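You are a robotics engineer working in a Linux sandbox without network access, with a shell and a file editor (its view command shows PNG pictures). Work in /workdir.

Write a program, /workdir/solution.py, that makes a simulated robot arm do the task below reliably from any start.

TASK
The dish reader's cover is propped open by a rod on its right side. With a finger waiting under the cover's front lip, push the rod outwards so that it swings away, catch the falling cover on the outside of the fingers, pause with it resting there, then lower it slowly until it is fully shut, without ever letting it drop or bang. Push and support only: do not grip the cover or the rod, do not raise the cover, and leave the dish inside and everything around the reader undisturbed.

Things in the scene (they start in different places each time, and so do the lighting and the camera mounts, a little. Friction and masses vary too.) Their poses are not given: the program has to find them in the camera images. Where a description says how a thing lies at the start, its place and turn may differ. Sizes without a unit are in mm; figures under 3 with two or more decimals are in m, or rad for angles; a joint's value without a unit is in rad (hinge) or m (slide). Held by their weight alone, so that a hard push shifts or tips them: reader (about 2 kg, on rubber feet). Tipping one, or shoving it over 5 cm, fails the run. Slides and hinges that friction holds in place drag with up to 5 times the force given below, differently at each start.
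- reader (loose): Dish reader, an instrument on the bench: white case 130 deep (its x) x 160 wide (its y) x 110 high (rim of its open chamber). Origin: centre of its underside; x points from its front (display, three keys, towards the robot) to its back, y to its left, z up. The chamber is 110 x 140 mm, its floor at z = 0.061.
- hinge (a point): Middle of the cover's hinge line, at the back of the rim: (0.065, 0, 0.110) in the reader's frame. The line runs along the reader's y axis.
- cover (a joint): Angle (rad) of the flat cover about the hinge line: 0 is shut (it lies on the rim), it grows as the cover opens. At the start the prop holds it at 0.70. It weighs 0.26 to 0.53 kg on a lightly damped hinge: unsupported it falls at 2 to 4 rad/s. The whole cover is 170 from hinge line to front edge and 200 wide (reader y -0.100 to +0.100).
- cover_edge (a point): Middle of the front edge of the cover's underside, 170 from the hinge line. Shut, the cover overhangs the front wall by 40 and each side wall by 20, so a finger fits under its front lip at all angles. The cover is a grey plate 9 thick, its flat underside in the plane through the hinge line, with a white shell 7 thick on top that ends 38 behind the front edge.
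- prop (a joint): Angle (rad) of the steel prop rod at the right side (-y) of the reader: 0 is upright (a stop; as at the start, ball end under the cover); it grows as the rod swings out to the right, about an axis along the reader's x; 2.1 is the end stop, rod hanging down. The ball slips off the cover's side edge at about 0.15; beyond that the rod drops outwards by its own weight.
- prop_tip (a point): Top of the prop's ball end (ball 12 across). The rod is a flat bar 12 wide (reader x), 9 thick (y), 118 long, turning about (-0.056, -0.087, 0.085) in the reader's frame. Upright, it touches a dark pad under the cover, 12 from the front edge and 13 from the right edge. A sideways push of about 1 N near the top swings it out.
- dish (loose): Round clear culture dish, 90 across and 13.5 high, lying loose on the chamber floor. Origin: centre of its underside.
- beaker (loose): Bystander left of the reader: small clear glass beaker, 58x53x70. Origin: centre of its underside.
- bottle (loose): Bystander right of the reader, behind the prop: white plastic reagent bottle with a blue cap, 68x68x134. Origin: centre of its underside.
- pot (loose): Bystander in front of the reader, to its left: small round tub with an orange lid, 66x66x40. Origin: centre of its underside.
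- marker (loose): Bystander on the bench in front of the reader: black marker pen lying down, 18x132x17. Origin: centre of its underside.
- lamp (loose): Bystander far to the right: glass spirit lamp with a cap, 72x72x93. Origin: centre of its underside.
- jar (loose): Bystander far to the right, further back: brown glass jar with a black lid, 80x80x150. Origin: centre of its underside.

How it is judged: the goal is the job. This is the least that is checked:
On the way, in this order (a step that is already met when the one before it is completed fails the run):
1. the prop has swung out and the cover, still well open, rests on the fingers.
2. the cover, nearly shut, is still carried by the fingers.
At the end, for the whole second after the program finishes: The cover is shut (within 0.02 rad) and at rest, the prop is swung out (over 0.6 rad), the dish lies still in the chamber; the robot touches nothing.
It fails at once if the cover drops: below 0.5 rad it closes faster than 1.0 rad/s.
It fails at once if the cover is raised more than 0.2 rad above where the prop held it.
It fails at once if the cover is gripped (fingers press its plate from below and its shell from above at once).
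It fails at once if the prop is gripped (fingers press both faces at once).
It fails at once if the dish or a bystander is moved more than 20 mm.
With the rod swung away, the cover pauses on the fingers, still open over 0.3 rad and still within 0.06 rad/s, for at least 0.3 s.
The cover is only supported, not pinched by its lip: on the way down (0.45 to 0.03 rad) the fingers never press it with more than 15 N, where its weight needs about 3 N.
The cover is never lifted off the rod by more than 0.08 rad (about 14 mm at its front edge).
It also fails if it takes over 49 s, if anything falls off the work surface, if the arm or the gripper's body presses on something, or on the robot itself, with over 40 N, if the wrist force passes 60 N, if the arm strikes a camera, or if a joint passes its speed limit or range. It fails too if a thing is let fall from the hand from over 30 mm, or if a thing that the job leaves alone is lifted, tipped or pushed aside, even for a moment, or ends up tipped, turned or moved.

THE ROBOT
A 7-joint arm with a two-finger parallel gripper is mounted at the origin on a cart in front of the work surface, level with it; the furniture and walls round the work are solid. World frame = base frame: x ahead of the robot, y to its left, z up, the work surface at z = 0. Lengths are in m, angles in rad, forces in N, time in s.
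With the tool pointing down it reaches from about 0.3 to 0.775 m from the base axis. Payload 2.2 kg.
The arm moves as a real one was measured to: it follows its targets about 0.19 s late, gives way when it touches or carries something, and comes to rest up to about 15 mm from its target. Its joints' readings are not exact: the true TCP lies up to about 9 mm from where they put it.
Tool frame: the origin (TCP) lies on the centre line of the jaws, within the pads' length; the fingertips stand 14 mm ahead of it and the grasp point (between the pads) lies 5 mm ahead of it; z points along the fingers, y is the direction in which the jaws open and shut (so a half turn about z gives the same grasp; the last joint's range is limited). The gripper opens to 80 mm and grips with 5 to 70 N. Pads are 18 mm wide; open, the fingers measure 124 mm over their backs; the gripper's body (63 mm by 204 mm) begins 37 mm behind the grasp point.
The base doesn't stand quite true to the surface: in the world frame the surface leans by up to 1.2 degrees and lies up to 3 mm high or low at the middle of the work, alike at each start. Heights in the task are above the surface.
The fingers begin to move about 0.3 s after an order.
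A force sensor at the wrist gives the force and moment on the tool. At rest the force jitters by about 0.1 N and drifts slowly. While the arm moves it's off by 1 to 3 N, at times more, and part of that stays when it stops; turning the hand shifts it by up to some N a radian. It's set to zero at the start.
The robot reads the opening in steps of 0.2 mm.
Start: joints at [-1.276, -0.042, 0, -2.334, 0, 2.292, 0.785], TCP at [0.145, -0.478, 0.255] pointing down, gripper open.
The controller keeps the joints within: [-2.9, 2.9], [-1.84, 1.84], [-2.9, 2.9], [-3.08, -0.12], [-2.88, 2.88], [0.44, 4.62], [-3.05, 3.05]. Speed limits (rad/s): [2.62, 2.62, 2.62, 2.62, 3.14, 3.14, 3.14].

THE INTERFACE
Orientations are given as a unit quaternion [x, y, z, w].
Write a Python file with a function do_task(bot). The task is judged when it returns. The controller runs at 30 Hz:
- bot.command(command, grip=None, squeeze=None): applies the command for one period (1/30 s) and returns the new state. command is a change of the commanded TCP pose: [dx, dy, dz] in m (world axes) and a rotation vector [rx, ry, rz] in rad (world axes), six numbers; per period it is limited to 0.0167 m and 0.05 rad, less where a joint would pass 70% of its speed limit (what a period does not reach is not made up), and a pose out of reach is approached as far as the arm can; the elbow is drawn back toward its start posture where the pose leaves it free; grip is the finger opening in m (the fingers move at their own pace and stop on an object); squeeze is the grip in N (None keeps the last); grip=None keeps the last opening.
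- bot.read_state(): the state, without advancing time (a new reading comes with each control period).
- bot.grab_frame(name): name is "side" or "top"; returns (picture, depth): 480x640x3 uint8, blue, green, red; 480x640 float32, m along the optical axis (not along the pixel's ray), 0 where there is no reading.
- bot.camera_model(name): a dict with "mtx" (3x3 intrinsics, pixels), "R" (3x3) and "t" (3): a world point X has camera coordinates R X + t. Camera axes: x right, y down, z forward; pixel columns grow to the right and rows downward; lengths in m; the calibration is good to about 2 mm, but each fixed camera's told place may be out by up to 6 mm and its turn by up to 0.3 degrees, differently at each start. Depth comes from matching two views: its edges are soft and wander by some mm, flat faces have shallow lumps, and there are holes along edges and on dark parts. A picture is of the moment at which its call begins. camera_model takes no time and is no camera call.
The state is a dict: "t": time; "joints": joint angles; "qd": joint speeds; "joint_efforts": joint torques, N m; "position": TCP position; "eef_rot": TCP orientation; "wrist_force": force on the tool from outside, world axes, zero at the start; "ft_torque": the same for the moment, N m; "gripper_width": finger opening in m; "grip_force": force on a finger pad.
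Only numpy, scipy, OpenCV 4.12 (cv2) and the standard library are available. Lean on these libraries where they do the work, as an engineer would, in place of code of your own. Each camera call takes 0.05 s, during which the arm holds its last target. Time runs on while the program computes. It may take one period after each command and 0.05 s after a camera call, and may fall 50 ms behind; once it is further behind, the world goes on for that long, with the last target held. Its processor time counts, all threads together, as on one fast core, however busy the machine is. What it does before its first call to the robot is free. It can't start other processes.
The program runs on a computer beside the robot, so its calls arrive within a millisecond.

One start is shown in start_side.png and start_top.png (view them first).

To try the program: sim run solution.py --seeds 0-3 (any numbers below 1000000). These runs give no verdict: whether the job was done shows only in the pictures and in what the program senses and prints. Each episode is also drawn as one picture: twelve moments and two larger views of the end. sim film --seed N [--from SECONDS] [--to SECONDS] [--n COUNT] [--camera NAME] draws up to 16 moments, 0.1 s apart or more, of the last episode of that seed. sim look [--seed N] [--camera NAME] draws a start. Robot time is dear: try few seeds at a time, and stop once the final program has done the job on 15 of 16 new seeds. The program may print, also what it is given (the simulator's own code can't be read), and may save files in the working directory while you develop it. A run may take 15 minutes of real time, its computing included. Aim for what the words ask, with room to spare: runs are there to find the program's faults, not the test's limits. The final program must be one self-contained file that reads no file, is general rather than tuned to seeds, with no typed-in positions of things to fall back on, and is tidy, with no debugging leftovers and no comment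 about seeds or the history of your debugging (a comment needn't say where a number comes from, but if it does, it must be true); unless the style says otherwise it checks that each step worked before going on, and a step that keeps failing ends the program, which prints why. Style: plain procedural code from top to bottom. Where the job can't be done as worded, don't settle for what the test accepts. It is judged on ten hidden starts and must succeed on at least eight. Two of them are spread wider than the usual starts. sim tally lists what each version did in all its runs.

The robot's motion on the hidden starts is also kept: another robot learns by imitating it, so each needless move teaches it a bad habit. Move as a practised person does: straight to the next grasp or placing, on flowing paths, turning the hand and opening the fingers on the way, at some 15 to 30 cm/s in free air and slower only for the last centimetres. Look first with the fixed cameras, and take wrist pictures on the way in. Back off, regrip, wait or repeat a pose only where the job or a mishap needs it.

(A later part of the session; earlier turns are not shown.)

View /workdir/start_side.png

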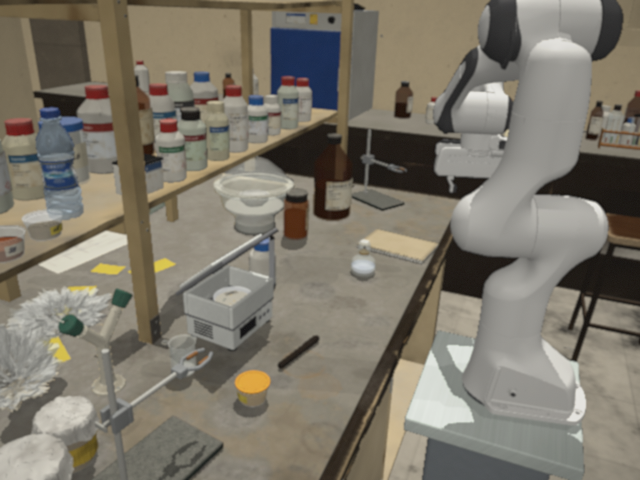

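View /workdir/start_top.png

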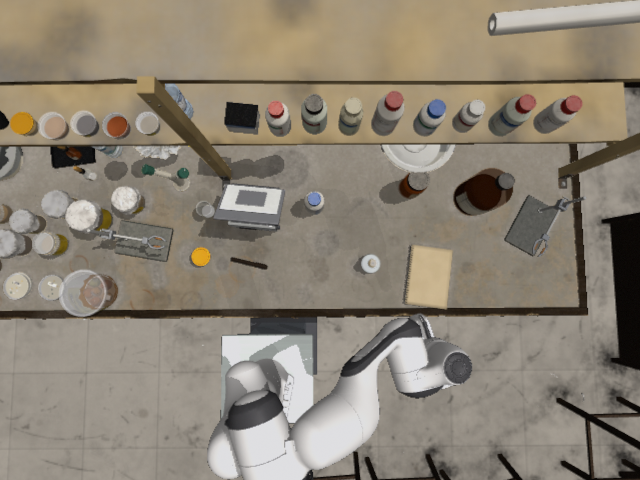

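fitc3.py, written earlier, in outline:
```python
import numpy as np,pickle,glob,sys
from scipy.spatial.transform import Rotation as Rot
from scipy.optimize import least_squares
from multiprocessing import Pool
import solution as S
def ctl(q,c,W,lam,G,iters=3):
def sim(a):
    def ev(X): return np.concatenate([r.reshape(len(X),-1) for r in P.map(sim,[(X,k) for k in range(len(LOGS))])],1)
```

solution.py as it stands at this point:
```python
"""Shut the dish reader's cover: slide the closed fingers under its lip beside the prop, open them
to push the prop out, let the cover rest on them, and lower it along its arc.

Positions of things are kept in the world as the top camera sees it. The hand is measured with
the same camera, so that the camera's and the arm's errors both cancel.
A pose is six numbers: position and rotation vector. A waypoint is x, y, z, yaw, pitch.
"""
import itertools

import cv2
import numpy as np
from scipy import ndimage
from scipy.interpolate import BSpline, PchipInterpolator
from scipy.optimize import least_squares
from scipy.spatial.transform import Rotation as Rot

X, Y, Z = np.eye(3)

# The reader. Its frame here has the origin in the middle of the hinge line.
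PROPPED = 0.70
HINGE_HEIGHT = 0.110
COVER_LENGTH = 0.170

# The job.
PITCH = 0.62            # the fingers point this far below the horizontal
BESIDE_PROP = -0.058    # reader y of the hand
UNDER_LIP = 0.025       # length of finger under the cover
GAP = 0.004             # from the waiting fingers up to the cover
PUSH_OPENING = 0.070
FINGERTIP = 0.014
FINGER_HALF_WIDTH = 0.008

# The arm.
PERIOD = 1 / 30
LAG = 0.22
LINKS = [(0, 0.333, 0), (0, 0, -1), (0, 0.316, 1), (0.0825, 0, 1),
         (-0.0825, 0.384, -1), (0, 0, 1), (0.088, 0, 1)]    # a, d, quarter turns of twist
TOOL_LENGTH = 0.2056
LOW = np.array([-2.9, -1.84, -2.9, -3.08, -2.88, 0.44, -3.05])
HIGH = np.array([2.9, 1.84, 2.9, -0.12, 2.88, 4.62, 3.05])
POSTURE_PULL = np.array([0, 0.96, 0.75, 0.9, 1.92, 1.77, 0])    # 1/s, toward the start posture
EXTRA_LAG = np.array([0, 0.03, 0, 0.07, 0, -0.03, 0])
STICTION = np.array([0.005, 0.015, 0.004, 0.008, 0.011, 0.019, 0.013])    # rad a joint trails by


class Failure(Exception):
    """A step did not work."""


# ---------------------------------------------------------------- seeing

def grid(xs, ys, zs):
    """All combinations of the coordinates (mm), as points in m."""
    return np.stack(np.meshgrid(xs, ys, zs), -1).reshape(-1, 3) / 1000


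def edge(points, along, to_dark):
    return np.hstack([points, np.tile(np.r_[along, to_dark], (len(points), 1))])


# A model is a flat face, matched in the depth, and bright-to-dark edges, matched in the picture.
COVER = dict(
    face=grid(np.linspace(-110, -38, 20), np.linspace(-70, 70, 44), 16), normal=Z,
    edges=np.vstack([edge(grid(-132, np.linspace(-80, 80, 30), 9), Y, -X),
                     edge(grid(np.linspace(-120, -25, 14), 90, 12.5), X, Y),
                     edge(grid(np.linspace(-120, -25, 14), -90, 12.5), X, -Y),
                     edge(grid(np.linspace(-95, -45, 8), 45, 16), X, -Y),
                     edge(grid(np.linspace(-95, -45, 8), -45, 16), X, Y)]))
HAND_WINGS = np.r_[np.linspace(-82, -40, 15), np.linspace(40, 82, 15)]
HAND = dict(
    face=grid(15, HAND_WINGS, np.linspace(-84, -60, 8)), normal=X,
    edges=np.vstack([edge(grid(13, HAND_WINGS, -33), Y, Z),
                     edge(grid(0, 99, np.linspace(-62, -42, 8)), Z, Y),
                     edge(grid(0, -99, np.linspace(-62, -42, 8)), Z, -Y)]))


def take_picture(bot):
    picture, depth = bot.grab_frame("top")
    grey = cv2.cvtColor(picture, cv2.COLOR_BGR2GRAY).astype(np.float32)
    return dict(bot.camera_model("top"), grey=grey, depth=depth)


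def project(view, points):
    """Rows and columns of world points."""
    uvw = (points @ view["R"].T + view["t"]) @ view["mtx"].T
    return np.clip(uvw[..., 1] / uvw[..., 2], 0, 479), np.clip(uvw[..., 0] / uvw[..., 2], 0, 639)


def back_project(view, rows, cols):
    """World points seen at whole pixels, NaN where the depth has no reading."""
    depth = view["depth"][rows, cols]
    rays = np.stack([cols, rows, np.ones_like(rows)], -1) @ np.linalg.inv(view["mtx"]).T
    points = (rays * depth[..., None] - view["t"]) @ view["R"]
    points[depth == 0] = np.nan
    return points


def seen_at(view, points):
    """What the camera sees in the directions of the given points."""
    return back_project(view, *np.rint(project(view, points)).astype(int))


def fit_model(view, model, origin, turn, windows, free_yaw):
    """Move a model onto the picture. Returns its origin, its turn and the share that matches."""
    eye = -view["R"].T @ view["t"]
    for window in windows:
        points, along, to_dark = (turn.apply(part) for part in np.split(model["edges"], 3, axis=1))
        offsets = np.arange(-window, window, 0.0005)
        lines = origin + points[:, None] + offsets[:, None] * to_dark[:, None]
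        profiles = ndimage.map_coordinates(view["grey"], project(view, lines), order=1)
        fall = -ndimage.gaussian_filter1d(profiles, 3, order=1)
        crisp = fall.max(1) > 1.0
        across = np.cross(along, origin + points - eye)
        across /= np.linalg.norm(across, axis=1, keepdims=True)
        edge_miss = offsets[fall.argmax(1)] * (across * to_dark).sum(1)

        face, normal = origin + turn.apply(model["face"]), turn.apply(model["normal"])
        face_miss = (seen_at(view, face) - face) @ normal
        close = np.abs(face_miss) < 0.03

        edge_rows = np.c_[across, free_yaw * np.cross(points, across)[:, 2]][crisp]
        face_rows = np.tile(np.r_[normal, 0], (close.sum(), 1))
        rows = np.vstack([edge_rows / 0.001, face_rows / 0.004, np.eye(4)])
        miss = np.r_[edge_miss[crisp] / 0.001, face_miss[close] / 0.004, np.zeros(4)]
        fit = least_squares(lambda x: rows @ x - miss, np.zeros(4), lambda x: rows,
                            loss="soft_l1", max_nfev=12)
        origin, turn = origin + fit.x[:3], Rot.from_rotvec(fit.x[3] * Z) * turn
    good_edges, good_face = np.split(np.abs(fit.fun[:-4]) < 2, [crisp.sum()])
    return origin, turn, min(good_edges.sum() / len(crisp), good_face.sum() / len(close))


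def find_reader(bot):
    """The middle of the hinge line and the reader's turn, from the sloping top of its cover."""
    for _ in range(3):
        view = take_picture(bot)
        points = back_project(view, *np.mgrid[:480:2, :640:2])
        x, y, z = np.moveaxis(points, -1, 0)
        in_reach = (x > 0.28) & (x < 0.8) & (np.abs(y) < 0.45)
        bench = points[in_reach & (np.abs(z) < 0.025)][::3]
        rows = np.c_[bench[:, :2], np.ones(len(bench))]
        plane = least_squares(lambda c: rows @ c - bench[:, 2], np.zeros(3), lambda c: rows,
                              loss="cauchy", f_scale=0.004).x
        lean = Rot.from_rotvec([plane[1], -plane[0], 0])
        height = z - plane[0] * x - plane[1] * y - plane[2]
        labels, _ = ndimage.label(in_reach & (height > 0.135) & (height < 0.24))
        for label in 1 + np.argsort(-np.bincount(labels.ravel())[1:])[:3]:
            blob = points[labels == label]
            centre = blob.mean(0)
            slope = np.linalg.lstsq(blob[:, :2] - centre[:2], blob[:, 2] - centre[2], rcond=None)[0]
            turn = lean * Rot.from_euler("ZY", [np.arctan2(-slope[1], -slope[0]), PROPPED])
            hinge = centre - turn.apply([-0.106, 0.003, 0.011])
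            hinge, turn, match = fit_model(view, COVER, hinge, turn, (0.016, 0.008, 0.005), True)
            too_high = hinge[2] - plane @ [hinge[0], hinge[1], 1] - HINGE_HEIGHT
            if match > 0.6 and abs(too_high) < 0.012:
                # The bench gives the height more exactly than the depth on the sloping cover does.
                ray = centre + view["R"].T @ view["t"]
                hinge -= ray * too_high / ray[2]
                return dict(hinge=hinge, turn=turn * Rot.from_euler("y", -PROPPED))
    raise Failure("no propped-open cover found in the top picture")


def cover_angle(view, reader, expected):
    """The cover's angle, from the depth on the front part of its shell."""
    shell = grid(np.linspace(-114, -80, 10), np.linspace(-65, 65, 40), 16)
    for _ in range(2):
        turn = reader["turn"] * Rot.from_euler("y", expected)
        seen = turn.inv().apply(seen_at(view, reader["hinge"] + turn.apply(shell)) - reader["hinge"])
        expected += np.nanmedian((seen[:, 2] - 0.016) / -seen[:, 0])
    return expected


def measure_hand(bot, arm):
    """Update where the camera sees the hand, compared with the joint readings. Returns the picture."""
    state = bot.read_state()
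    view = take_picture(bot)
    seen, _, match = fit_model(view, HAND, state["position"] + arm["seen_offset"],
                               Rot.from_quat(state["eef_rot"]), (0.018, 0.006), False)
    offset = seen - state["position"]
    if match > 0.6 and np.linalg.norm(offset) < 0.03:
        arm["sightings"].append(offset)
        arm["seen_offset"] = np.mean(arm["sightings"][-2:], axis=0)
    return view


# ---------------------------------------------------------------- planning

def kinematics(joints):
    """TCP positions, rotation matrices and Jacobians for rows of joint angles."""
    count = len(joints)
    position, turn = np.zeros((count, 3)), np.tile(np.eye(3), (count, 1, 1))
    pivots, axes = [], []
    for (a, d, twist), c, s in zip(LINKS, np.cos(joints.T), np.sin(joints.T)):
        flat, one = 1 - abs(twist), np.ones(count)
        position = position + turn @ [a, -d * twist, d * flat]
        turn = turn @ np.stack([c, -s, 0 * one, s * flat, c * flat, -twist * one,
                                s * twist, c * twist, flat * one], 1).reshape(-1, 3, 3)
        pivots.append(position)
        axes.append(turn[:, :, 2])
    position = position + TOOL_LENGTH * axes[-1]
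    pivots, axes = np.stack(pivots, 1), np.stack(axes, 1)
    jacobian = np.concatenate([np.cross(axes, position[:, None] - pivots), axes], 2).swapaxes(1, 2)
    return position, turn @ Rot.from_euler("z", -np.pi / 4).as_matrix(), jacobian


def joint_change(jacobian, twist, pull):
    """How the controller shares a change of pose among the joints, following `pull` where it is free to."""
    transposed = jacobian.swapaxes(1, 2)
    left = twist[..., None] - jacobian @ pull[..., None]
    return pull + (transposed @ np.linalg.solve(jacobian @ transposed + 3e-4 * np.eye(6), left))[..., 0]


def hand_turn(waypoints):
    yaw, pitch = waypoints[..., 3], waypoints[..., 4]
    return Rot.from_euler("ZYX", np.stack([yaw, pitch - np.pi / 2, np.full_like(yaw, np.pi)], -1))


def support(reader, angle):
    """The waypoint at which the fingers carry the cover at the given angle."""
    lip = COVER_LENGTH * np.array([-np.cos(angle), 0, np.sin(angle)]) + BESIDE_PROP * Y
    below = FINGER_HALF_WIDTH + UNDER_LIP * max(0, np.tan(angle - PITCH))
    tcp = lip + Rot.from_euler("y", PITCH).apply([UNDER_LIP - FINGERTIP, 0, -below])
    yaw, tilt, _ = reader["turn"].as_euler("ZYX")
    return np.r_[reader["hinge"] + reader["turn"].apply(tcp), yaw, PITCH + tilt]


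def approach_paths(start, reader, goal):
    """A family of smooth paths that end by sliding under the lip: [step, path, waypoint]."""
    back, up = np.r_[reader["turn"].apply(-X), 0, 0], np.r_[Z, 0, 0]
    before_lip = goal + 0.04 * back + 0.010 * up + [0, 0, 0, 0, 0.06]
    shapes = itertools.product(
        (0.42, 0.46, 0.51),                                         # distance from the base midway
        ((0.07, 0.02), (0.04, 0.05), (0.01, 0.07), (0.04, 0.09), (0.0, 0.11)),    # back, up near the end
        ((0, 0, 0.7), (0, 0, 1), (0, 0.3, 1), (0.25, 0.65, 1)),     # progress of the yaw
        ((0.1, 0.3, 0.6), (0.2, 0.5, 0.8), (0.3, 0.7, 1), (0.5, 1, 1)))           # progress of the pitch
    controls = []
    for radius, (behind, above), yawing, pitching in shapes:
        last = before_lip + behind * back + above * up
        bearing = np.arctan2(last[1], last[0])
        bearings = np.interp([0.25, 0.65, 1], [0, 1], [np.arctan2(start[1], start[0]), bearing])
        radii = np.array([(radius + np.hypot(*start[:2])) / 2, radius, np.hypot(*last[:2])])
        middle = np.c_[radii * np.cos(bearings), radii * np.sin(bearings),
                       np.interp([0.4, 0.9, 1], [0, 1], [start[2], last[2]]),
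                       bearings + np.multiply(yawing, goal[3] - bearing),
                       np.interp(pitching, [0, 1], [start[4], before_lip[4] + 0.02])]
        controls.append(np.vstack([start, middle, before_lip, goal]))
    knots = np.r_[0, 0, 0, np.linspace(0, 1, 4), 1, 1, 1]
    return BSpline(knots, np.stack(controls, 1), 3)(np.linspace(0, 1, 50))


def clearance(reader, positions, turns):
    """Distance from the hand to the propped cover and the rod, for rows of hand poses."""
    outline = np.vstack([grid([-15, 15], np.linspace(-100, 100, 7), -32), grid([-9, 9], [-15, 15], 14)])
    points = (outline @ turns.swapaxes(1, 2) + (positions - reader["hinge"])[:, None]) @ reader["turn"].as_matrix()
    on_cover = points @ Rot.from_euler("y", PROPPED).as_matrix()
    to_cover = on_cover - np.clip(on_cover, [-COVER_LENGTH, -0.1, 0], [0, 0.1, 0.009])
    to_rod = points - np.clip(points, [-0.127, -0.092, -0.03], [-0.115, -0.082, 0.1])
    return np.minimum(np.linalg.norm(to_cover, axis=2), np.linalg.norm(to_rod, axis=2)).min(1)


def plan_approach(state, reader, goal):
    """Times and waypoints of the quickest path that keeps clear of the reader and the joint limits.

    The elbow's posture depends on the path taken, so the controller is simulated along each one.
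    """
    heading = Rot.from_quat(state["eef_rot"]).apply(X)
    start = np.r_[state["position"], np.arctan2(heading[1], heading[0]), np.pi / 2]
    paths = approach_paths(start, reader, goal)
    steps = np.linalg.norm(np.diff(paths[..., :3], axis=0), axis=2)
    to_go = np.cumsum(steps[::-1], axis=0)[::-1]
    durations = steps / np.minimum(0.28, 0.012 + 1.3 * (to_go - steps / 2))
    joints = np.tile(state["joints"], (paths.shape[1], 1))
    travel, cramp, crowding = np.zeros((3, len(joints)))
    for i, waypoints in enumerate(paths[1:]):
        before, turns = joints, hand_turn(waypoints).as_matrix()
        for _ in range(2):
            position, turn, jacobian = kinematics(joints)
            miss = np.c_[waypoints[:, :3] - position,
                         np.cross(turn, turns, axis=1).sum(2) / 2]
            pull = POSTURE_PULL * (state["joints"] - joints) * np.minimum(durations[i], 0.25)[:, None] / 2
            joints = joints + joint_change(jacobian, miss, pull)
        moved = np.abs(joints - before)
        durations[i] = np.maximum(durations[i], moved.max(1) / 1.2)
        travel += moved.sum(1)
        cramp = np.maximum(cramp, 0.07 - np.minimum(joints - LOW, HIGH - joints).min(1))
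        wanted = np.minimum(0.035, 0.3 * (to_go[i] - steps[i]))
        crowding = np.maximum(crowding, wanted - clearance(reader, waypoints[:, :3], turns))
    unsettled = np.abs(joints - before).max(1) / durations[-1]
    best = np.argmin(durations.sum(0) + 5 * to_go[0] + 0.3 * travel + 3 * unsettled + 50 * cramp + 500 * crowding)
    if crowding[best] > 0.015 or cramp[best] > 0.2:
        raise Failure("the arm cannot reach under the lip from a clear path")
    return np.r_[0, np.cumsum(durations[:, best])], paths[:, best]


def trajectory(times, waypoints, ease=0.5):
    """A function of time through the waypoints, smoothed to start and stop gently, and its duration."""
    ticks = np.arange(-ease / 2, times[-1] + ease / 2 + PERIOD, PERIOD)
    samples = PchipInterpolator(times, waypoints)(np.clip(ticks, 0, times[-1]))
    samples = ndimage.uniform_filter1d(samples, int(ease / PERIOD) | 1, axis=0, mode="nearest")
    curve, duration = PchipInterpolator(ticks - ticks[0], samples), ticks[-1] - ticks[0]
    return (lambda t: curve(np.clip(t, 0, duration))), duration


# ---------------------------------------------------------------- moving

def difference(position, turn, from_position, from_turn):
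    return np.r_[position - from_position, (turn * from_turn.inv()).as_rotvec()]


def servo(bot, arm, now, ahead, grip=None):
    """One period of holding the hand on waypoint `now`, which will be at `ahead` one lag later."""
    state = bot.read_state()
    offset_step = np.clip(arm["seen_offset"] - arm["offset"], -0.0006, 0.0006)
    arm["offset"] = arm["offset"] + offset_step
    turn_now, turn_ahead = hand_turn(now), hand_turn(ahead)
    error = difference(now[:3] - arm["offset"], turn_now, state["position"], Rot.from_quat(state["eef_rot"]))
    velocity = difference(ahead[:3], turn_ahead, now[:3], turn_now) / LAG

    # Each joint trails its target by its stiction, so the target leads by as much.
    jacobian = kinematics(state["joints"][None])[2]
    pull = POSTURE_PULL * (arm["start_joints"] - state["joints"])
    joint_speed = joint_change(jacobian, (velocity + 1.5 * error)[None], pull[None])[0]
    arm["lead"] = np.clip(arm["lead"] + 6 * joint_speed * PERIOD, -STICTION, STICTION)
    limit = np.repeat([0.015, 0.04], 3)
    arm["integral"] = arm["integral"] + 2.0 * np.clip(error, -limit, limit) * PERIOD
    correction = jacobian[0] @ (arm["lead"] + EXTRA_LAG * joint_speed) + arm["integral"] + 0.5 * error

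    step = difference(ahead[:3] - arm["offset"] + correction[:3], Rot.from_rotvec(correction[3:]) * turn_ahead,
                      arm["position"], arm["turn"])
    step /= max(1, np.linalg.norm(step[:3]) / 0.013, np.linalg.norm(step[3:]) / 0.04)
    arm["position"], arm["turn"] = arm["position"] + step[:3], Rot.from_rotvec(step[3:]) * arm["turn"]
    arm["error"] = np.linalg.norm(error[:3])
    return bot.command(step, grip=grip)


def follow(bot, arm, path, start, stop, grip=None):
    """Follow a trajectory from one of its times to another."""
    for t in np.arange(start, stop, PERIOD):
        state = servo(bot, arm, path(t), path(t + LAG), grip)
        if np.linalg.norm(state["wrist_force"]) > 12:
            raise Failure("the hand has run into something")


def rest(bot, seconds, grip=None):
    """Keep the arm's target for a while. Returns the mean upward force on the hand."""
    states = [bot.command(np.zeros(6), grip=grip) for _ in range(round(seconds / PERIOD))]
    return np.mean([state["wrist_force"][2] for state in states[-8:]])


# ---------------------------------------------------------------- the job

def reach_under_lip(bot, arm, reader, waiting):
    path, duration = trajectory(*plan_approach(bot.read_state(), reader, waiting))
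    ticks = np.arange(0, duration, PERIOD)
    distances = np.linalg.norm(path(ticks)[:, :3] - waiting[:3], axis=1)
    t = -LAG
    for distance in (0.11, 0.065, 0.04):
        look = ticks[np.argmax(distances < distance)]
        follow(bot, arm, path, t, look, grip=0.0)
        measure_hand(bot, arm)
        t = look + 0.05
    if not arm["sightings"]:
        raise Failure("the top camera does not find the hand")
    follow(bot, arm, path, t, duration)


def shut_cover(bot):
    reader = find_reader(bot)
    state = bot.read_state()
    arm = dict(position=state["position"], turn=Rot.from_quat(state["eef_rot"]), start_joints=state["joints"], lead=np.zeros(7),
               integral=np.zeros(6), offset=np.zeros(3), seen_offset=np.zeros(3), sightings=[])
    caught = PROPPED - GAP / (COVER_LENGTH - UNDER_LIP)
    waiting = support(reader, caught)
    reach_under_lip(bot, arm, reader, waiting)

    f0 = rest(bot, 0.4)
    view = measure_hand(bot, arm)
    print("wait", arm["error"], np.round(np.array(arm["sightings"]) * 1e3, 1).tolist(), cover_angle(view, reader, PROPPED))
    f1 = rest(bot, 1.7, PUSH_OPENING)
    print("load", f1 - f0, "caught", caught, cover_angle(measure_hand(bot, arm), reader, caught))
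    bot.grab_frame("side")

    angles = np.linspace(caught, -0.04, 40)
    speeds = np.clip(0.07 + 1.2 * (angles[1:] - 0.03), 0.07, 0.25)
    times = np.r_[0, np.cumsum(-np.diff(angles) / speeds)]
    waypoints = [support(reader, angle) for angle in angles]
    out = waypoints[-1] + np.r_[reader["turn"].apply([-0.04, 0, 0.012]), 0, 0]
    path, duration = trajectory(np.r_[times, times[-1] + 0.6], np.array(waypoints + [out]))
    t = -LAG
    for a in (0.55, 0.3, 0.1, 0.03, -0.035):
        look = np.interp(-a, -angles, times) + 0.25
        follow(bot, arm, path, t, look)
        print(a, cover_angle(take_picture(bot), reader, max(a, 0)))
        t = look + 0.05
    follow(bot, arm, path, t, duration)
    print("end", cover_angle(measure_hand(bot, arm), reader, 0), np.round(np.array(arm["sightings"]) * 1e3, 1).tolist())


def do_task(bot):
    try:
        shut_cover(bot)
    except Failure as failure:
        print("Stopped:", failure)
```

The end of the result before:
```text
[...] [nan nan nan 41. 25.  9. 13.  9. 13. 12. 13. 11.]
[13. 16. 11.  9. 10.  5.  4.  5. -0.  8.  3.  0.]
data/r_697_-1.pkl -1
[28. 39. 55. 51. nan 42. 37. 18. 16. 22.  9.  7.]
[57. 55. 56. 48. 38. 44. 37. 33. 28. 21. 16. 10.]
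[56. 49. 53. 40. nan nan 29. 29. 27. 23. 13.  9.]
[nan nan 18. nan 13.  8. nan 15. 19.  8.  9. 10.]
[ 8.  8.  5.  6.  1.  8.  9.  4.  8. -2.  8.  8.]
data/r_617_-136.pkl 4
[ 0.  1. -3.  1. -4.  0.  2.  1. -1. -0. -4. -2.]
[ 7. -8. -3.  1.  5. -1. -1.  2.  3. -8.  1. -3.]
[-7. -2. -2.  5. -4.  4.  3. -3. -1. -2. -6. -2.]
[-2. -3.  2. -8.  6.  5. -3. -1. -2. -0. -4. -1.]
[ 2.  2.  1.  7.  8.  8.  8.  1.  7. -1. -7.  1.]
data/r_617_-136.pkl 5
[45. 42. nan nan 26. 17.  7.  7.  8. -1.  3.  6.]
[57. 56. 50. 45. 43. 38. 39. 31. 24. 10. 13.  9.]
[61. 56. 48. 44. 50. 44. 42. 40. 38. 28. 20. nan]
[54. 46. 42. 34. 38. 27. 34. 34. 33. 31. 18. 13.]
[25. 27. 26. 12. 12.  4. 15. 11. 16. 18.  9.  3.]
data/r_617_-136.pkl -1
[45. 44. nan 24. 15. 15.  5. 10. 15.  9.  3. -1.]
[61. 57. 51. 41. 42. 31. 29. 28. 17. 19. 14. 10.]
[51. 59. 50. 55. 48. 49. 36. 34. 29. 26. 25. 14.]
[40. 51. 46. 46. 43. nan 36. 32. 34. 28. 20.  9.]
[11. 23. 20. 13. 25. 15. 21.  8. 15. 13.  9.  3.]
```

```bash
cd /workdir; python3 - <<'E'
s=open("solution.py").read()
def between(a,b,new):
    global s
    i=s.index(a);j=s.index(b,i) if b else len(s);s=s[:i]+new+s[j:]
s=s.replace("A pose is six numbers: position and rotation vector. A waypoint is x, y, z, yaw, pitch.","A waypoint is the TCP's x, y, z, the hand's yaw, and its pitch below the horizontal.")
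between("# The job.","FINGERTIP =",'''# The job.
PITCH = 0.62            # the fingers point this far below the horizontal
BESIDE_PROP = -0.055    # reader y of the hand
UNDER_LIP = 0.026       # length of finger under the cover at the catch
UNDER_LIP_SHUT = 0.018  # and at the end: easing out on the way down keeps the lip from wedging
GAP = 0.004             # from the waiting fingers up to the cover
PUSH_OPENING = 0.070
PAST_SHUT = -0.05       # the fingers follow the cover's arc to this angle, to come free of it

# The hand.
''')
between("POSTURE_PULL =","\n\nclass Failure",'''POSTURE_PULL = np.array([0, 0.33, 0.59, 3.36, 0.78, 0.88, 0.05])    # 1/s, toward the start posture
EXTRA_LAG = np.array([0, 0.03, 0, 0.07, -0.02, -0.02, -0.01])       # s, each joint's beyond LAG
STICTION = 0.9 * np.array([0.012, 0.02, 0.011, 0.005, 0.021, 0.021, 0.024])    # rad a joint trails by
''')
s=s.replace('''def measure_hand(bot, arm):
    """Update where the camera sees the hand, compared with the joint readings. Returns the picture."""''','''def prop_is_out(view, reader):
    """Whether the depth shows the rod hanging at its end stop."""
    rod = [-0.121, -0.087, -0.025] + Rot.from_euler("x", 2.1).apply(grid([-4, 0, 4], 0, np.linspace(65, 105, 10)))
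    rod = reader["hinge"] + reader["turn"].apply(rod)
    return np.mean(np.abs(seen_at(view, rod)[:, 2] - rod[:, 2]) < 0.016) > 0.3


def measure_hand(bot, arm):
    """Update where the camera sees the hand, compared with the joint readings."""''')
s=s.replace('''[-2:], axis=0)
    return view
''','''[-2:], axis=0)
''')
s=s.replace('''def joint_change(''','''def posture_pull(joints, start_joints):
    """Joint speeds the controller asks for on its own: toward the start posture and off the limits."""
    near_low, near_high = (np.maximum(0, 1 - room / 0.31) ** 1.34 for room in (joints - LOW, HIGH - joints))
    return POSTURE_PULL * (start_joints - joints) + 5.9 * (near_low - near_high)


def joint_change(''')
s=s.replace("3e-4 * np.eye(6)","2e-5 * np.eye(6)")
between("def support(","def clearance(",'''def support(reader, angle, side=BESIDE_PROP):
    """The waypoint at which the fingers carry the cover at the given angle."""
    lip = COVER_LENGTH * np.array([-np.cos(angle), 0, np.sin(angle)]) + side * Y
    under = np.interp(angle, [PAST_SHUT, PITCH], [UNDER_LIP_SHUT, UNDER_LIP])
    below = FINGER_HALF_WIDTH + under * max(0, np.tan(angle - PITCH))
    tcp = lip + Rot.from_euler("y", PITCH).apply([under - FINGERTIP, 0, -below])
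    yaw, tilt, _ = reader["turn"].as_euler("ZYX")
    return np.r_[reader["hinge"] + reader["turn"].apply(tcp), yaw, PITCH + tilt]


def about_base(waypoint):
    """Distance from the base, bearing, height, yaw relative to the bearing, and pitch."""
    x, y, z, yaw, pitch = waypoint
    return np.array([np.hypot(x, y), np.arctan2(y, x), z, yaw - np.arctan2(y, x), pitch])


def approach_paths(start, reader, goal):
    """A family of smooth paths that end by sliding under the lip: [step, path, waypoint]."""
    back, up = np.r_[reader["turn"].apply(-X), 0, 0], np.r_[Z, 0, 0]
    first = about_base(start)
    controls = []
    for midway, (slide, behind, above), yawing, pitching in itertools.product(
            (0.43, 0.47, 0.51),
            ((0.04, 0.07, 0.02), (0.04, 0.04, 0.05), (0.035, 0.01, 0.07), (0.04, 0.04, 0.09),
             (0.035, 0.0, 0.11), (0.035, 0.01, 0.02)),
            ((0, 0, 0.6), (0, 0, 1), (0, 0.4, 1), (0.25, 0.65, 1)),
            ((0.1, 0.25, 0.45), (0.2, 0.5, 0.8), (0.3, 0.7, 1), (0.6, 1, 1))):
        before_lip = goal + slide * back + 0.007 * up + [0, 0, 0, 0, 0.06]
        last = about_base(before_lip + behind * back + above * up)
        middle = first + (last - first) * np.array([[0, 0, 0], [0.25, 0.65, 1], [0.4, 0.9, 1], yawing, pitching]).T
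        middle[:, 0] = (first[0] + midway) / 2, midway, last[0]
        controls.append(np.vstack([first, middle, about_base(before_lip), about_base(goal)]))
    knots = np.r_[0, 0, 0, np.linspace(0, 1, 4), 1, 1, 1]
    distance, bearing, z, yaw, pitch = BSpline(knots, np.stack(controls, 1), 3)(np.linspace(0, 1, 50)).T
    return np.array([distance * np.cos(bearing), distance * np.sin(bearing), z, bearing + yaw, pitch]).T


''')
between("def plan_approach(","def trajectory(",'''def plan_approach(state, reader, goal):
    """Times and waypoints of the quickest path that keeps clear of the reader and the joint limits.

    The elbow's posture depends on the path taken, so the controller is simulated along each one,
    twice: with the hand turned a little to either side, as tracking errors may turn it.
    """
    heading = Rot.from_quat(state["eef_rot"]).apply(X)
    paths = approach_paths(np.r_[state["position"], np.arctan2(heading[1], heading[0]), np.pi / 2], reader, goal)
    steps = np.linalg.norm(np.diff(paths[..., :3], axis=0), axis=2)
    to_go = np.cumsum(steps[::-1], axis=0)[::-1]
    durations = steps / np.minimum(0.28, 0.014 + 1.4 * (to_go - steps / 2))
    joints = np.tile(state["joints"], (2 * paths.shape[1], 1))
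    travel, cramp = np.zeros((2, len(joints)))
    crowding = np.zeros(paths.shape[1])

    def worse(values):
        return values.reshape(2, -1).max(0)

    for i, waypoints in enumerate(paths[1:]):
        askew = np.array([0, 0, 0, min(0.02, 0.002 * i), 0])
        targets = np.vstack([waypoints + askew, waypoints - askew])
        before, turns = joints, hand_turn(targets).as_matrix()
        for _ in range(2):
            position, turn, jacobian = kinematics(joints)
            miss = np.c_[targets[:, :3] - position, np.cross(turn, turns, axis=1).sum(2) / 2]
            pull = posture_pull(joints, state["joints"]) * np.tile(np.minimum(durations[i], 0.25) / 2, 2)[:, None]
            joints = joints + joint_change(jacobian, miss, pull)
        moved = np.abs(joints - before)
        durations[i] = np.maximum(durations[i], worse(moved.max(1)) / 1.2)
        travel += moved.sum(1)
        cramp = np.maximum(cramp, 0.08 - np.minimum(joints - LOW, HIGH - joints).min(1))
        room = clearance(reader, waypoints[:, :3], turns[:len(waypoints)])
        crowding = np.maximum(crowding, np.minimum(0.035, 0.3 * (to_go[i] - steps[i])) - room)
    unsettled = moved.max(1) / np.tile(durations[-1], 2)
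    hides_hand = np.abs(joints[:, 4]) > 1.1    # the wrist has rolled over the hand
    best = np.argmin(durations.sum(0) + 5 * to_go[0] + 400 * crowding
                     + worse(0.3 * travel + 3 * unsettled + 60 * cramp + 20 * hides_hand))
    if crowding[best] > 0.015 or worse(cramp)[best] > 0.2:
        raise Failure("the arm has no clear path to the cover's lip")
    return np.r_[0, np.cumsum(durations[:, best])], paths[:, best]


''')
between("def servo(",None,'''def servo(bot, arm, now, ahead, grip=None):
    """One period of holding the hand on waypoint `now`, which will be at `ahead` one lag later."""
    state = bot.read_state()
    if np.linalg.norm(state["wrist_force"]) > 12:
        raise Failure("the hand has run into something")
    arm["offset"] = arm["offset"] + np.clip(arm["seen_offset"] - arm["offset"], -0.0005, 0.0005)
    turn_now, turn_ahead = hand_turn(now), hand_turn(ahead)
    error = difference(now[:3] - arm["offset"], turn_now, state["position"], Rot.from_quat(state["eef_rot"]))
    velocity = difference(ahead[:3], turn_ahead, now[:3], turn_now) / LAG
    arm["error"] = np.linalg.norm(error[:3] + arm["offset"] - arm["seen_offset"])

    # Each joint trails its target by its stiction, so the target leads by as much.
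    jacobian = kinematics(state["joints"][None])[2]
    pull = posture_pull(state["joints"], arm["start_joints"])
    joint_speed = joint_change(jacobian, (velocity + KE * error)[None], pull[None])[0]
    arm["lead"] = np.clip(arm["lead"] + KG * joint_speed * PERIOD, -STICTION, STICTION)
    limit = np.repeat([0.015, 0.04], 3)
    arm["integral"] = arm["integral"] + KI * np.clip(error, -limit, limit) * PERIOD
    correction = jacobian[0] @ (arm["lead"] + EXTRA_LAG * joint_speed) + arm["integral"] + KP * error

    step = difference(ahead[:3] - arm["offset"] + correction[:3], Rot.from_rotvec(correction[3:]) * turn_ahead,
                      arm["position"], arm["turn"])
    step /= max(1, np.linalg.norm(step[:3]) / 0.012, np.linalg.norm(step[3:]) / 0.04)
    arm["position"], arm["turn"] = arm["position"] + step[:3], Rot.from_rotvec(step[3:]) * arm["turn"]
    return bot.command(step, grip=grip)

KE, KG, KI, KP = 1.0, 8, 1.5, 0.5

def follow(bot, arm, path, start, stop, grip=None):
    """Follow a trajectory from one of its times to another."""
    for t in np.arange(start, stop, PERIOD):
        servo(bot, arm, path(t), path(t + LAG), grip)


def hold(bot, arm, waypoint, seconds, grip=None):
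    follow(bot, arm, lambda t: waypoint, 0, seconds, grip)


def move(bot, arm, start, end, seconds):
    path, duration = trajectory(np.array([0, seconds]), np.array([start, end]), ease=0.3)
    follow(bot, arm, path, -LAG, duration)


# ---------------------------------------------------------------- the job

def reach_under_lip(bot, arm, reader, waiting):
    """Swing in with the fingers closing, sight the hand on the way, and slide under the lip.

    The pace drops if a joint gets fast or if the hand is off its path this close to the cover.
    """
    path, duration = trajectory(*plan_approach(bot.read_state(), reader, waiting))
    state = bot.read_state()
    deadline = state["t"] + duration + 6
    looks = [0.11, 0.07, 0.045]
    t, pace = -LAG, 1.0
    while t < duration - LAG or arm["error"] > 0.003:
        now = path(t)
        distance = np.linalg.norm(now[:3] - waiting[:3])
        if looks and distance < looks[0]:
            looks.pop(0)
            measure_hand(bot, arm)
            if not looks and not arm["sightings"]:
                raise Failure("the top camera does not find the hand")
            t += pace * (bot.read_state()["t"] - state["t"])
            now = path(t)
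        if state["t"] > deadline:
            raise Failure("the hand does not settle under the lip")
        wanted = min(2 - arm["error"] / (0.003 + 0.1 * distance), 3.4 - np.abs(state["qd"]).max() / 0.55)
        pace += 0.25 * (np.clip(wanted, 0, 1) - pace)
        state = servo(bot, arm, now, path(t + pace * LAG), grip=0.0)
        t += pace * PERIOD


def push_prop(bot, arm, reader, angle):
    """Open the fingers against the rod and pause with the cover on them. Returns the hand's reader y."""
    side, opening = BESIDE_PROP, PUSH_OPENING
    for attempt in range(3):
        if attempt:
            move(bot, arm, support(reader, angle, side), support(reader, angle, side - 0.006), 0.4)
            side, opening = side - 0.006, 0.080
        hold(bot, arm, support(reader, angle, side), 1.7, opening)
        view = take_picture(bot)
        if cover_angle(view, reader, angle) < angle - 0.2:
            raise Failure("the cover is not resting on the fingers")
        if prop_is_out(view, reader):
            return side
    raise Failure("the prop does not swing out")


def lower_cover(bot, arm, reader, angle, side):
    """Follow the lip's arc down, slowly at the end, until the cover lies on the rim. Returns the last waypoint."""
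    for end in PAST_SHUT - np.array([0, 0.04, 0.08]):
        angles = np.linspace(angle, end, 40)
        speeds = np.clip(0.04 + 1.3 * angles[1:], 0.08, 0.25)
        path, duration = trajectory(np.r_[0, np.cumsum(-np.diff(angles) / speeds)],
                                    np.array([support(reader, a, side) for a in angles]))
        follow(bot, arm, path, -LAG, duration - LAG)
        if cover_angle(take_picture(bot), reader, 0) < 0.035:
            return path(duration)
        angle = end
    raise Failure("the cover does not shut")


def do_task(bot):
    state = bot.read_state()
    arm = dict(position=state["position"], turn=Rot.from_quat(state["eef_rot"]), start_joints=state["joints"],
               lead=np.zeros(7), integral=np.zeros(6), error=0.0,
               offset=np.zeros(3), seen_offset=np.zeros(3), sightings=[])
    caught = PROPPED - GAP / (COVER_LENGTH - UNDER_LIP)
    try:
        reader = find_reader(bot)
        reach_under_lip(bot, arm, reader, support(reader, caught))
        side = push_prop(bot, arm, reader, caught)
        below_lip = lower_cover(bot, arm, reader, caught, side)
        move(bot, arm, below_lip, below_lip + np.r_[reader["turn"].apply([-0.035, 0, 0.008]), 0, 0], 0.4)
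        view = take_picture(bot)
        if cover_angle(view, reader, 0) > 0.035 or not prop_is_out(view, reader):
            raise Failure("the last look does not show the cover shut and the prop out")
        print("The cover is shut and the prop is out.")
    except Failure as failure:
        print("Stopped:", failure)
''')
open("solution.py","w").write(s)
E
cat > tplan.py <<'E'
import solution as S, numpy as np, itertools, time, sys, pickle, os
import fitc3 as F
from scipy.spatial.transform import Rotation as Rot
from multiprocessing import Pool
np.set_printoptions(precision=2,suppress=True,linewidth=220)
XF=np.load("fit3.npy")
class Mock:
    def __init__(s,rng):
        W,G,d,b,dl,tau=XF[:42].reshape(6,7);s.W=W*rng.uniform(.85,1.15,7);s.G=G;s.d=d*rng.uniform(.8,1.25,7);s.b=b*rng.uniform(.5,1.5,7);s.n=np.rint(dl*60).astype(int);s.tau=tau
        s.q=F.QS.copy();s.qc=s.q.copy();s.H=[s.q.copy()]*20;s.t=0;s.clip=0;s.qd=np.zeros(7);s.st=None
    def read_state(s):
        if s.st is None:
            p,R,_=S.kinematics(s.q[None]);s.st=dict(t=s.t,joints=s.q.copy(),qd=s.qd,position=p[0],eef_rot=Rot.from_matrix(R[0]).as_quat(),wrist_force=np.zeros(3))
        return s.st
    def adv(s,n):
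        for _ in range(n):
            s.H.append(s.qc);e=np.array([s.H[-1-k][j] for j,k in enumerate(s.n)])-s.q-s.b;s.qd=np.sign(e)*np.maximum(abs(e)-s.d,0)/s.tau;s.q=s.q+s.qd/60;s.t+=1/60
        s.st=None
    def command(s,c,grip=None):
        q=F.ctl(s.qc[None],c,s.W[None],XF[42:],s.G[None])[0];s.clip+=(abs(q-s.qc)/F.VM).max()>.999;s.qc=q;s.adv(2);return s.read_state()
servo,plan,push,lower=S.servo,S.plan_approach,S.push_prop,S.lower_cover
def job(a):
    c,K=a
    if K is not None: S.KE,S.KG,S.KI,S.KP=K
    r,az,rel=c;T=Rot.from_euler("z",az+rel);reader=dict(hinge=r*np.array([np.cos(az),np.sin(az),0])+T.apply([.065,0,.11]),turn=T)
    rng=np.random.default_rng(abs(hash(c)));bot=Mock(rng);E=[];off=rng.uniform(-.007,.007,3);ph=[0];msg=[]
    S.find_reader=lambda b:reader
    def mh(b,arm): b.adv(3);arm["sightings"].append(off+rng.normal(size=3)*.001);arm["seen_offset"]=np.mean(arm["sightings"][-2:],0)
    S.measure_hand=mh;S.take_picture=lambda b:b.adv(3);S.cover_angle=lambda v,r,a:a;S.prop_is_out=lambda *a:True;S.print=lambda *a:msg.append(a[-1])
    def sv(b,arm,now,ahead,grip=None):
        p=b.read_state()["position"]
        E.append(np.r_[b.t,T.inv().apply(p+arm["seen_offset"]-now[:3])*1e3,np.linalg.norm(now[:3]-w[:3]),b.q,ph[0],T.inv().apply(p)*1e3]);return servo(b,arm,now,ahead,grip)
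    def pp(*a): ph[0]=1;x=push(*a);ph[0]=2;return x
    def lo(*a): x=lower(*a);ph[0]=3;return x
    def pl(*a):
        f="/tmp/plan_%s.pkl"%(c,)
        if K is None: pickle.dump(plan(*a),open(f,"wb"))
        return pickle.load(open(f,"rb"))
    S.servo=sv;S.push_prop=pp;S.lower_cover=lo;S.plan_approach=pl;w=S.support(reader,.672)
    S.do_task(bot)
    if ph[0]<3: return "%s %s"%(c,msg),np.full(8,np.nan)
    E=np.array(E);A,P,B,O=(E[E[:,12]==k] for k in range(4));Q=E[:,5:12];M=np.minimum(Q-S.LOW,S.HIGH-Q).min(0);n=np.array([.64,0,.77])
    vn=np.diff(B[:,13:]@np.array([.58,0,.81]))*30
    m=np.array([A[-1,0],abs(A[A[:,4]<.025,1:4]).max(),abs(P[:,1:4]@n).max(),abs(np.diff(P[25:,13:]@n)).max()*30,abs(B[:,1:4]).max(),np.maximum(vn,0).sum()/30,-vn[-30:].min(),abs(O[:,1:4]).max()])
    return "%s clip %d m %.2f j%d trav %4.1f emax %2.0f %s q %s"%(c,bot.clip,M.min(),M.argmin()+1,abs(np.diff(Q,axis=0)).sum(),abs(A[:,1:4]).max(),m.round(1),A[-1,5:12]),m
CS=list(itertools.product((.49,.51,.56,.65),(-.3,.2),(-.7,-.45,-.25,-.12,-.03,.1,.3,.6)))
if __name__=="__main__":
    P=Pool(4)
    if len(sys.argv)==1:
        T=Rot.from_euler("z",0);reader=dict(hinge=np.array([.65,0,.11]),turn=T);t=time.process_time();S.plan_approach(Mock(np.random.default_rng()).read_state(),reader,S.support(reader,.67));print(time.process_time()-t)
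        print("T near pushN pushV low rise land out");print("\n".join(x[0] for x in P.map(job,[(c,None) for c in CS])))
    else:
        for K in eval(sys.argv[1]):
            m=np.array([x[1] for x in P.map(job,[(c,K) for c in CS[16:]])]);print(K,np.nanmean(m,0),np.nanmax(m,0),np.isnan(m[:,0]).sum(),flush=True)
E
time OMP_NUM_THREADS=1 python3 tplan.py
```

```text
0.21645265299999994
T near pushN pushV low rise land out
(0.49, -0.3, -0.7) clip 1 m 0.05 j4 trav 11.2 emax  7 [ 4.3  2.5  1.3  1.9  0.8  0.  12.   2.8] q [-1.46 -0.82  1.79 -2.95  0.8   3.36  1.47]
(0.49, -0.3, -0.45) clip 1 m 0.01 j4 trav 10.8 emax  8 [ 4.   0.9  2.6  1.7  1.5  0.  12.4  3.2] q [-0.58  0.17  0.61 -2.96  0.84  4.14  0.66]
(0.49, -0.3, -0.25) clip 1 m 0.00 j4 trav 10.2 emax 19 [ 6.8  7.1  2.3  0.8  3.4  0.  11.3  2.8] q [-0.21  0.15 -0.   -3.01  0.33  4.11  0.79]
(0.49, -0.3, -0.12) clip 1 m 0.00 j4 trav  9.1 emax  9 [ 4.4  8.3  2.6  1.1  1.5  0.7 11.9 18. ] q [-0.17  0.15 -0.22 -3.    0.01  4.1   0.83]
(0.49, -0.3, -0.03) [Failure('the hand does not settle under the lip')]
(0.49, -0.3, 0.1) clip 2 m 0.04 j4 trav 11.9 emax  7 [ 4.2  4.   0.9  0.   2.   0.6 14.9  5.1] q [ 1.16 -0.68 -1.7  -2.97  0.18  3.95 -0.08]
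(0.49, -0.3, 0.3) clip 0 m 0.11 j4 trav  8.8 emax 11 [ 4.1  4.3  1.1  0.8  1.5  0.3 11.3  3.9] q [-0.78  0.22 -0.05 -2.8  -0.91  4.02  0.91]
(0.49, -0.3, 0.6) clip 0 m 0.16 j4 trav 10.3 emax  9 [ 3.9  1.   0.9  0.1  2.7  0.  10.6  3.8] q [ 0.91 -0.92 -1.62 -2.78  0.31  3.28 -0.77]
(0.49, 0.2, -0.7) clip 0 m 0.01 j4 trav 11.6 emax  6 [ 4.8  3.3  1.5  7.6  2.   0.  10.9  3.5] q [-0.95 -0.81  1.75 -2.99  0.65  3.38  1.6 ]
(0.49, 0.2, -0.45) clip 1 m 0.03 j4 trav 11.9 emax  9 [ 4.8  1.1  0.5  0.7  2.   0.1 33.2  3.3] q [-0.16  0.22  0.67 -2.92  0.83  4.16  0.62]
(0.49, 0.2, -0.25) [Failure('the hand does not settle under the lip')]
(0.49, 0.2, -0.12) [Failure('the hand does not settle under the lip')]
(0.49, 0.2, -0.03) [Failure('the hand does not settle under the lip')]
(0.49, 0.2, 0.1) clip 3 m 0.03 j4 trav 13.5 emax  7 [ 5.2  4.5  2.5  2.   2.1  0.7 13.   5.9] q [ 1.69 -0.79 -1.71 -2.98  0.26  4.02 -0.21]
(0.49, 0.2, 0.3) clip 0 m 0.07 j4 trav  9.8 emax 17 [ 4.8  5.8  1.8  1.6  1.6  0.  11.3  4.3] q [-0.34  0.21  0.01 -2.82 -0.89  4.02  0.89]
(0.49, 0.2, 0.6) clip 0 m 0.11 j4 trav 10.9 emax  5 [ 4.6  1.7  1.   0.7  1.6  0.2 10.6  3.5] q [ 1.35 -0.9  -1.58 -2.8   0.19  3.23 -0.67]
(0.51, -0.3, -0.7) clip 1 m 0.08 j4 trav  9.2 emax  9 [ 4.   2.9  0.7  0.5  1.8  0.1 11.4  3.3] q [-1.48 -0.92  1.51 -2.94 -0.26  3.33  2.26]
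(0.51, -0.3, -0.45) clip 1 m 0.06 j4 trav 12.0 emax  8 [ 3.9  1.3  0.5  0.3  1.8  0.1 13.   2.8] q [-0.6   0.27  0.61 -2.86  0.84  4.17  0.6 ]
(0.51, -0.3, -0.25) clip 1 m 0.01 j4 trav  9.5 emax  7 [ 3.8  3.9  1.4  3.5  3.1  0.6 11.3  4.1] q [-0.55  0.15  0.36 -2.96  0.4   4.08  0.7 ]
(0.51, -0.3, -0.12) clip 2 m 0.03 j6 trav  8.1 emax 10 [ 3.8  4.6  1.3  5.9  2.7  2.1 11.7  3.3] q [-0.22  0.15 -0.15 -2.95  0.03  4.05  0.81]
(0.51, -0.3, -0.03) clip 0 m 0.02 j4 trav  7.6 emax 10 [ 3.9  3.3  0.7  3.2  1.8  0.4 11.3  3.9] q [-0.4   0.19 -0.11 -2.92 -0.2   4.06  0.82]
(0.51, -0.3, 0.1) clip 0 m 0.05 j4 trav  8.0 emax 10 [ 3.8  1.6  0.9  2.9  1.6  0.8 11.4  2.6] q [-0.61  0.18 -0.07 -2.88 -0.52  4.02  0.85]
(0.51, -0.3, 0.3) clip 0 m 0.07 j4 trav  9.1 emax 11 [ 3.8  2.5  1.3  0.2  1.3  0.2 11.1  7.2] q [-0.77  0.23 -0.04 -2.74 -0.92  3.99  0.96]
(0.51, -0.3, 0.6) clip 0 m 0.20 j4 trav 10.2 emax  7 [4.  2.  2.1 0.7 2.4 0.1 9.9 3.3] q [ 0.94 -0.91 -1.63 -2.74  0.26  3.25 -0.71]
(0.51, 0.2, -0.7) clip 1 m 0.11 j4 trav  9.8 emax 13 [ 4.7  2.8  0.7  0.5  1.9  0.1 15.2  3.9] q [-1.02 -0.91  1.56 -2.93 -0.16  3.35  2.19]
(0.51, 0.2, -0.45) clip 1 m 0.10 j4 trav 11.6 emax  8 [ 4.7  2.8  0.8  0.6  1.4  0.1 21.9  2.7] q [-0.1   0.22  0.64 -2.87  0.88  4.13  0.59]
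(0.51, 0.2, -0.25) clip 2 m 0.02 j4 trav  9.2 emax  7 [ 4.6  2.5  0.8  5.2  1.4  0.1 11.3  3.5] q [ 0.09  0.14  0.18 -2.96  0.34  4.06  0.74]
(0.51, 0.2, -0.12) clip 1 m 0.03 j4 trav 10.2 emax  9 [ 4.7  4.3  1.4 11.3  4.5  0.5 12.   5.4] q [ 0.37  0.19 -0.25 -2.95  0.01  4.08  0.84]
(0.51, 0.2, -0.03) clip 0 m 0.00 j4 trav  8.5 emax  8 [ 4.5  1.6  0.5  0.1  0.9  0.  11.4  3.1] q [ 0.02  0.18 -0.04 -2.94 -0.2   4.08  0.8 ]
(0.51, 0.2, 0.1) clip 0 m 0.08 j4 trav  9.9 emax  8 [ 4.5  4.2  1.4  1.4  2.6  0.3 11.4  4.2] q [ 0.01  0.22 -0.17 -2.86 -0.5   4.05  0.86]
(0.51, 0.2, 0.3) clip 0 m 0.07 j4 trav 10.2 emax 10 [ 4.4  2.8  1.8  0.4  1.1  0.1 12.2  4.1] q [-0.44  0.28  0.1  -2.71 -0.93  3.97  0.91]
(0.51, 0.2, 0.6) clip 0 m 0.17 j4 trav 11.0 emax 10 [ 4.7  2.4  1.4  0.4  1.4  0.  14.3  4.6] q [ 1.5  -0.91 -1.63 -2.71  0.34  3.27 -0.78]
(0.56, -0.3, -0.7) clip 0 m 0.17 j4 trav  8.4 emax 10 [ 4.   3.1  1.1  0.5  2.   0.  10.7  5. ] q [-1.68 -0.9   1.59 -2.78 -0.29  3.33  2.26]
(0.56, -0.3, -0.45) clip 2 m 0.11 j4 trav  9.0 emax  8 [ 3.8  2.5  0.9  0.6  2.1  0.2 10.5  6.1] q [-1.97 -0.73  1.76 -2.84 -0.05  3.74  1.73]
(0.56, -0.3, -0.25) clip 0 m 0.10 j4 trav  7.8 emax  9 [ 3.7  0.7  1.8  9.8  1.8  0.  11.3  3.3] q [-0.42  0.23  0.18 -2.8   0.37  3.99  0.68]
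(0.56, -0.3, -0.12) clip 0 m 0.11 j4 trav  6.1 emax  9 [ 3.6  2.5  1.6 10.8  2.6  0.  11.4  4. ] q [-0.44  0.24  0.05 -2.82  0.04  4.01  0.77]
(0.56, -0.3, -0.03) clip 0 m 0.09 j4 trav  6.3 emax 12 [ 3.9  1.7  0.7  1.1  1.4  0.1 11.3  3.3] q [-0.53  0.24  0.04 -2.77 -0.17  3.96  0.8 ]
(0.56, -0.3, 0.1) clip 0 m 0.10 j4 trav  7.3 emax 10 [ 3.9  2.8  1.3  1.3  1.   0.  11.3  3. ] q [-0.65  0.25  0.04 -2.72 -0.47  3.93  0.87]
(0.56, -0.3, 0.3) clip 0 m 0.12 j4 trav  9.8 emax 11 [ 3.9  1.5  1.4  0.5  1.1  0.1 16.6  4.2] q [-0.85  0.31  0.07 -2.58 -0.94  3.92  1.01]
(0.56, -0.3, 0.6) clip 0 m 0.20 j4 trav 10.7 emax 10 [ 4.3  1.3  2.1  3.3  3.8  0.2 10.3  3.5] q [ 1.15 -0.91 -1.77 -2.56  0.08  3.24 -0.54]
(0.56, 0.2, -0.7) clip 1 m 0.15 j4 trav  8.7 emax 12 [ 4.7  2.2  0.8  1.2  1.7  0.  10.3  3.5] q [-1.2  -0.9   1.69 -2.79 -0.03  3.35  2.07]
(0.56, 0.2, -0.45) clip 2 m 0.12 j4 trav  9.4 emax  7 [ 4.5  3.4  1.7  1.   2.9  0.3 10.1  5.5] q [-1.44 -0.72  1.77 -2.86 -0.    3.75  1.7 ]
(0.56, 0.2, -0.25) clip 0 m 0.08 j4 trav  8.5 emax  6 [ 4.5  2.5  1.6  2.2  4.1  1.3 11.4  3.3] q [ 0.06  0.21  0.21 -2.82  0.37  4.01  0.69]
(0.56, 0.2, -0.12) clip 0 m 0.09 j4 trav  6.9 emax  7 [ 4.4  1.7  1.5  5.9  2.7  1.  11.6  4. ] q [-0.07  0.24  0.18 -2.8   0.06  3.99  0.72]
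(0.56, 0.2, -0.03) clip 0 m 0.09 j4 trav  7.2 emax 10 [ 4.4  3.6  0.3  0.4  1.6  0.6 11.9  3.8] q [-0.09  0.25  0.12 -2.8  -0.14  4.    0.76]
(0.56, 0.2, 0.1) clip 0 m 0.10 j4 trav  7.8 emax 11 [ 4.4  2.7  1.   0.5  1.2  0.  11.3  4.1] q [-0.2   0.28  0.11 -2.74 -0.42  3.96  0.81]
(0.56, 0.2, 0.3) clip 0 m 0.07 j4 trav 10.5 emax  9 [ 4.5  1.6  1.1  0.3  3.4  0.1 19.8  4.1] q [-0.44  0.32  0.18 -2.58 -0.91  3.89  0.98]
(0.56, 0.2, 0.6) clip 0 m 0.16 j4 trav 11.4 emax 12 [4.8 1.5 1.6 2.5 2.8 0.1 9.6 4. ] q [ 1.65 -0.92 -1.76 -2.57  0.16  3.25 -0.61]
(0.65, -0.3, -0.7) clip 0 m 0.28 j4 trav  8.6 emax 10 [ 4.   1.7  1.1  1.   1.7  0.  10.6  6.3] q [-1.98 -0.9   1.76 -2.5  -0.28  3.28  2.22]
(0.65, -0.3, -0.45) clip 1 m 0.24 j4 trav  9.0 emax 10 [ 4.   3.3  1.6  1.   2.2  0.  13.5  7.6] q [-2.19 -0.78  1.88 -2.57 -0.15  3.64  1.81]
(0.65, -0.3, -0.25) clip 0 m 0.21 j4 trav  7.6 emax 10 [ 3.8  0.6  1.4  2.   1.4  0.1 11.3  3.5] q [-0.28  0.35  0.06 -2.52  0.44  3.85  0.61]
(0.65, -0.3, -0.12) clip 0 m 0.21 j4 trav  6.2 emax 11 [ 3.7  1.7  1.2 12.3  2.7  0.1 11.5  3.7] q [-0.43  0.34  0.11 -2.53  0.15  3.83  0.69]
(0.65, -0.3, -0.03) clip 0 m 0.15 j4 trav  6.1 emax 11 [ 4.   3.4  1.   5.2  2.6  0.  11.5  4.4] q [-0.51  0.34  0.07 -2.52 -0.12  3.81  0.8 ]
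(0.65, -0.3, 0.1) clip 0 m 0.16 j4 trav  7.4 emax 14 [ 4.1  1.9  1.6  1.5  4.8  0.  11.8  5.2] q [-0.7   0.37  0.16 -2.48 -0.42  3.8   0.86]
(0.65, -0.3, 0.3) clip 0 m 0.16 j4 trav 10.4 emax 15 [ 4.2  4.2  1.9  0.4  2.4  0.1 15.1  4.3] q [-1.03  0.5   0.38 -2.28 -0.91  3.7   1.01]
(0.65, -0.3, 0.6) clip 0 m 0.26 j4 trav 11.2 emax 10 [ 4.8  1.6  1.   9.   2.4  0.  10.7  5. ] q [ 1.42 -0.93 -1.9  -2.31  0.08  3.2  -0.49]
(0.65, 0.2, -0.7) clip 0 m 0.25 j4 trav  8.2 emax 10 [ 4.8  2.8  1.9  0.7  1.7  0.  10.4  4.6] q [-1.44 -0.88  1.73 -2.53 -0.27  3.28  2.2 ]
(0.65, 0.2, -0.45) clip 0 m 0.20 j4 trav  9.0 emax  8 [ 4.7  2.7  0.6  0.4  1.8  0.  12.6  5. ] q [-1.66 -0.79  1.87 -2.57 -0.16  3.62  1.83]
(0.65, 0.2, -0.25) clip 0 m 0.21 j4 trav  8.3 emax  7 [ 4.6  1.9  1.6  1.9  1.1  0.1 11.3  3.7] q [ 0.22  0.34  0.08 -2.53  0.47  3.85  0.6 ]
(0.65, 0.2, -0.12) clip 0 m 0.15 j4 trav  7.2 emax  8 [ 4.6  1.2  0.6  7.1  2.3  0.  11.3  4. ] q [-0.    0.37  0.17 -2.52  0.15  3.85  0.66]
(0.65, 0.2, -0.03) clip 0 m 0.14 j4 trav  7.0 emax 11 [ 5.   6.8  0.8  1.4  3.5  1.5 11.3  5.1] q [-0.04  0.38  0.14 -2.49 -0.06  3.82  0.74]
(0.65, 0.2, 0.1) clip 0 m 0.15 j4 trav  7.9 emax 11 [ 4.6  1.9  1.2  4.6  4.   0.  14.6  3.5] q [-0.24  0.4   0.21 -2.45 -0.39  3.79  0.82]
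(0.65, 0.2, 0.3) clip 0 m 0.13 j4 trav 10.6 emax 12 [ 4.7  2.3  2.1  0.6  2.9  0.  14.6  3.7] q [-0.52  0.5   0.36 -2.31 -0.87  3.72  0.97]
(0.65, 0.2, 0.6) clip 0 m 0.20 j4 trav 11.7 emax  9 [ 5.1  1.3  1.3  1.9  2.3  0.  11.9  5.6] q [ 1.91 -0.93 -1.9  -2.3   0.03  3.18 -0.46]

real	0m13.905s
user	0m50.865s
sys	0m0.187s
```

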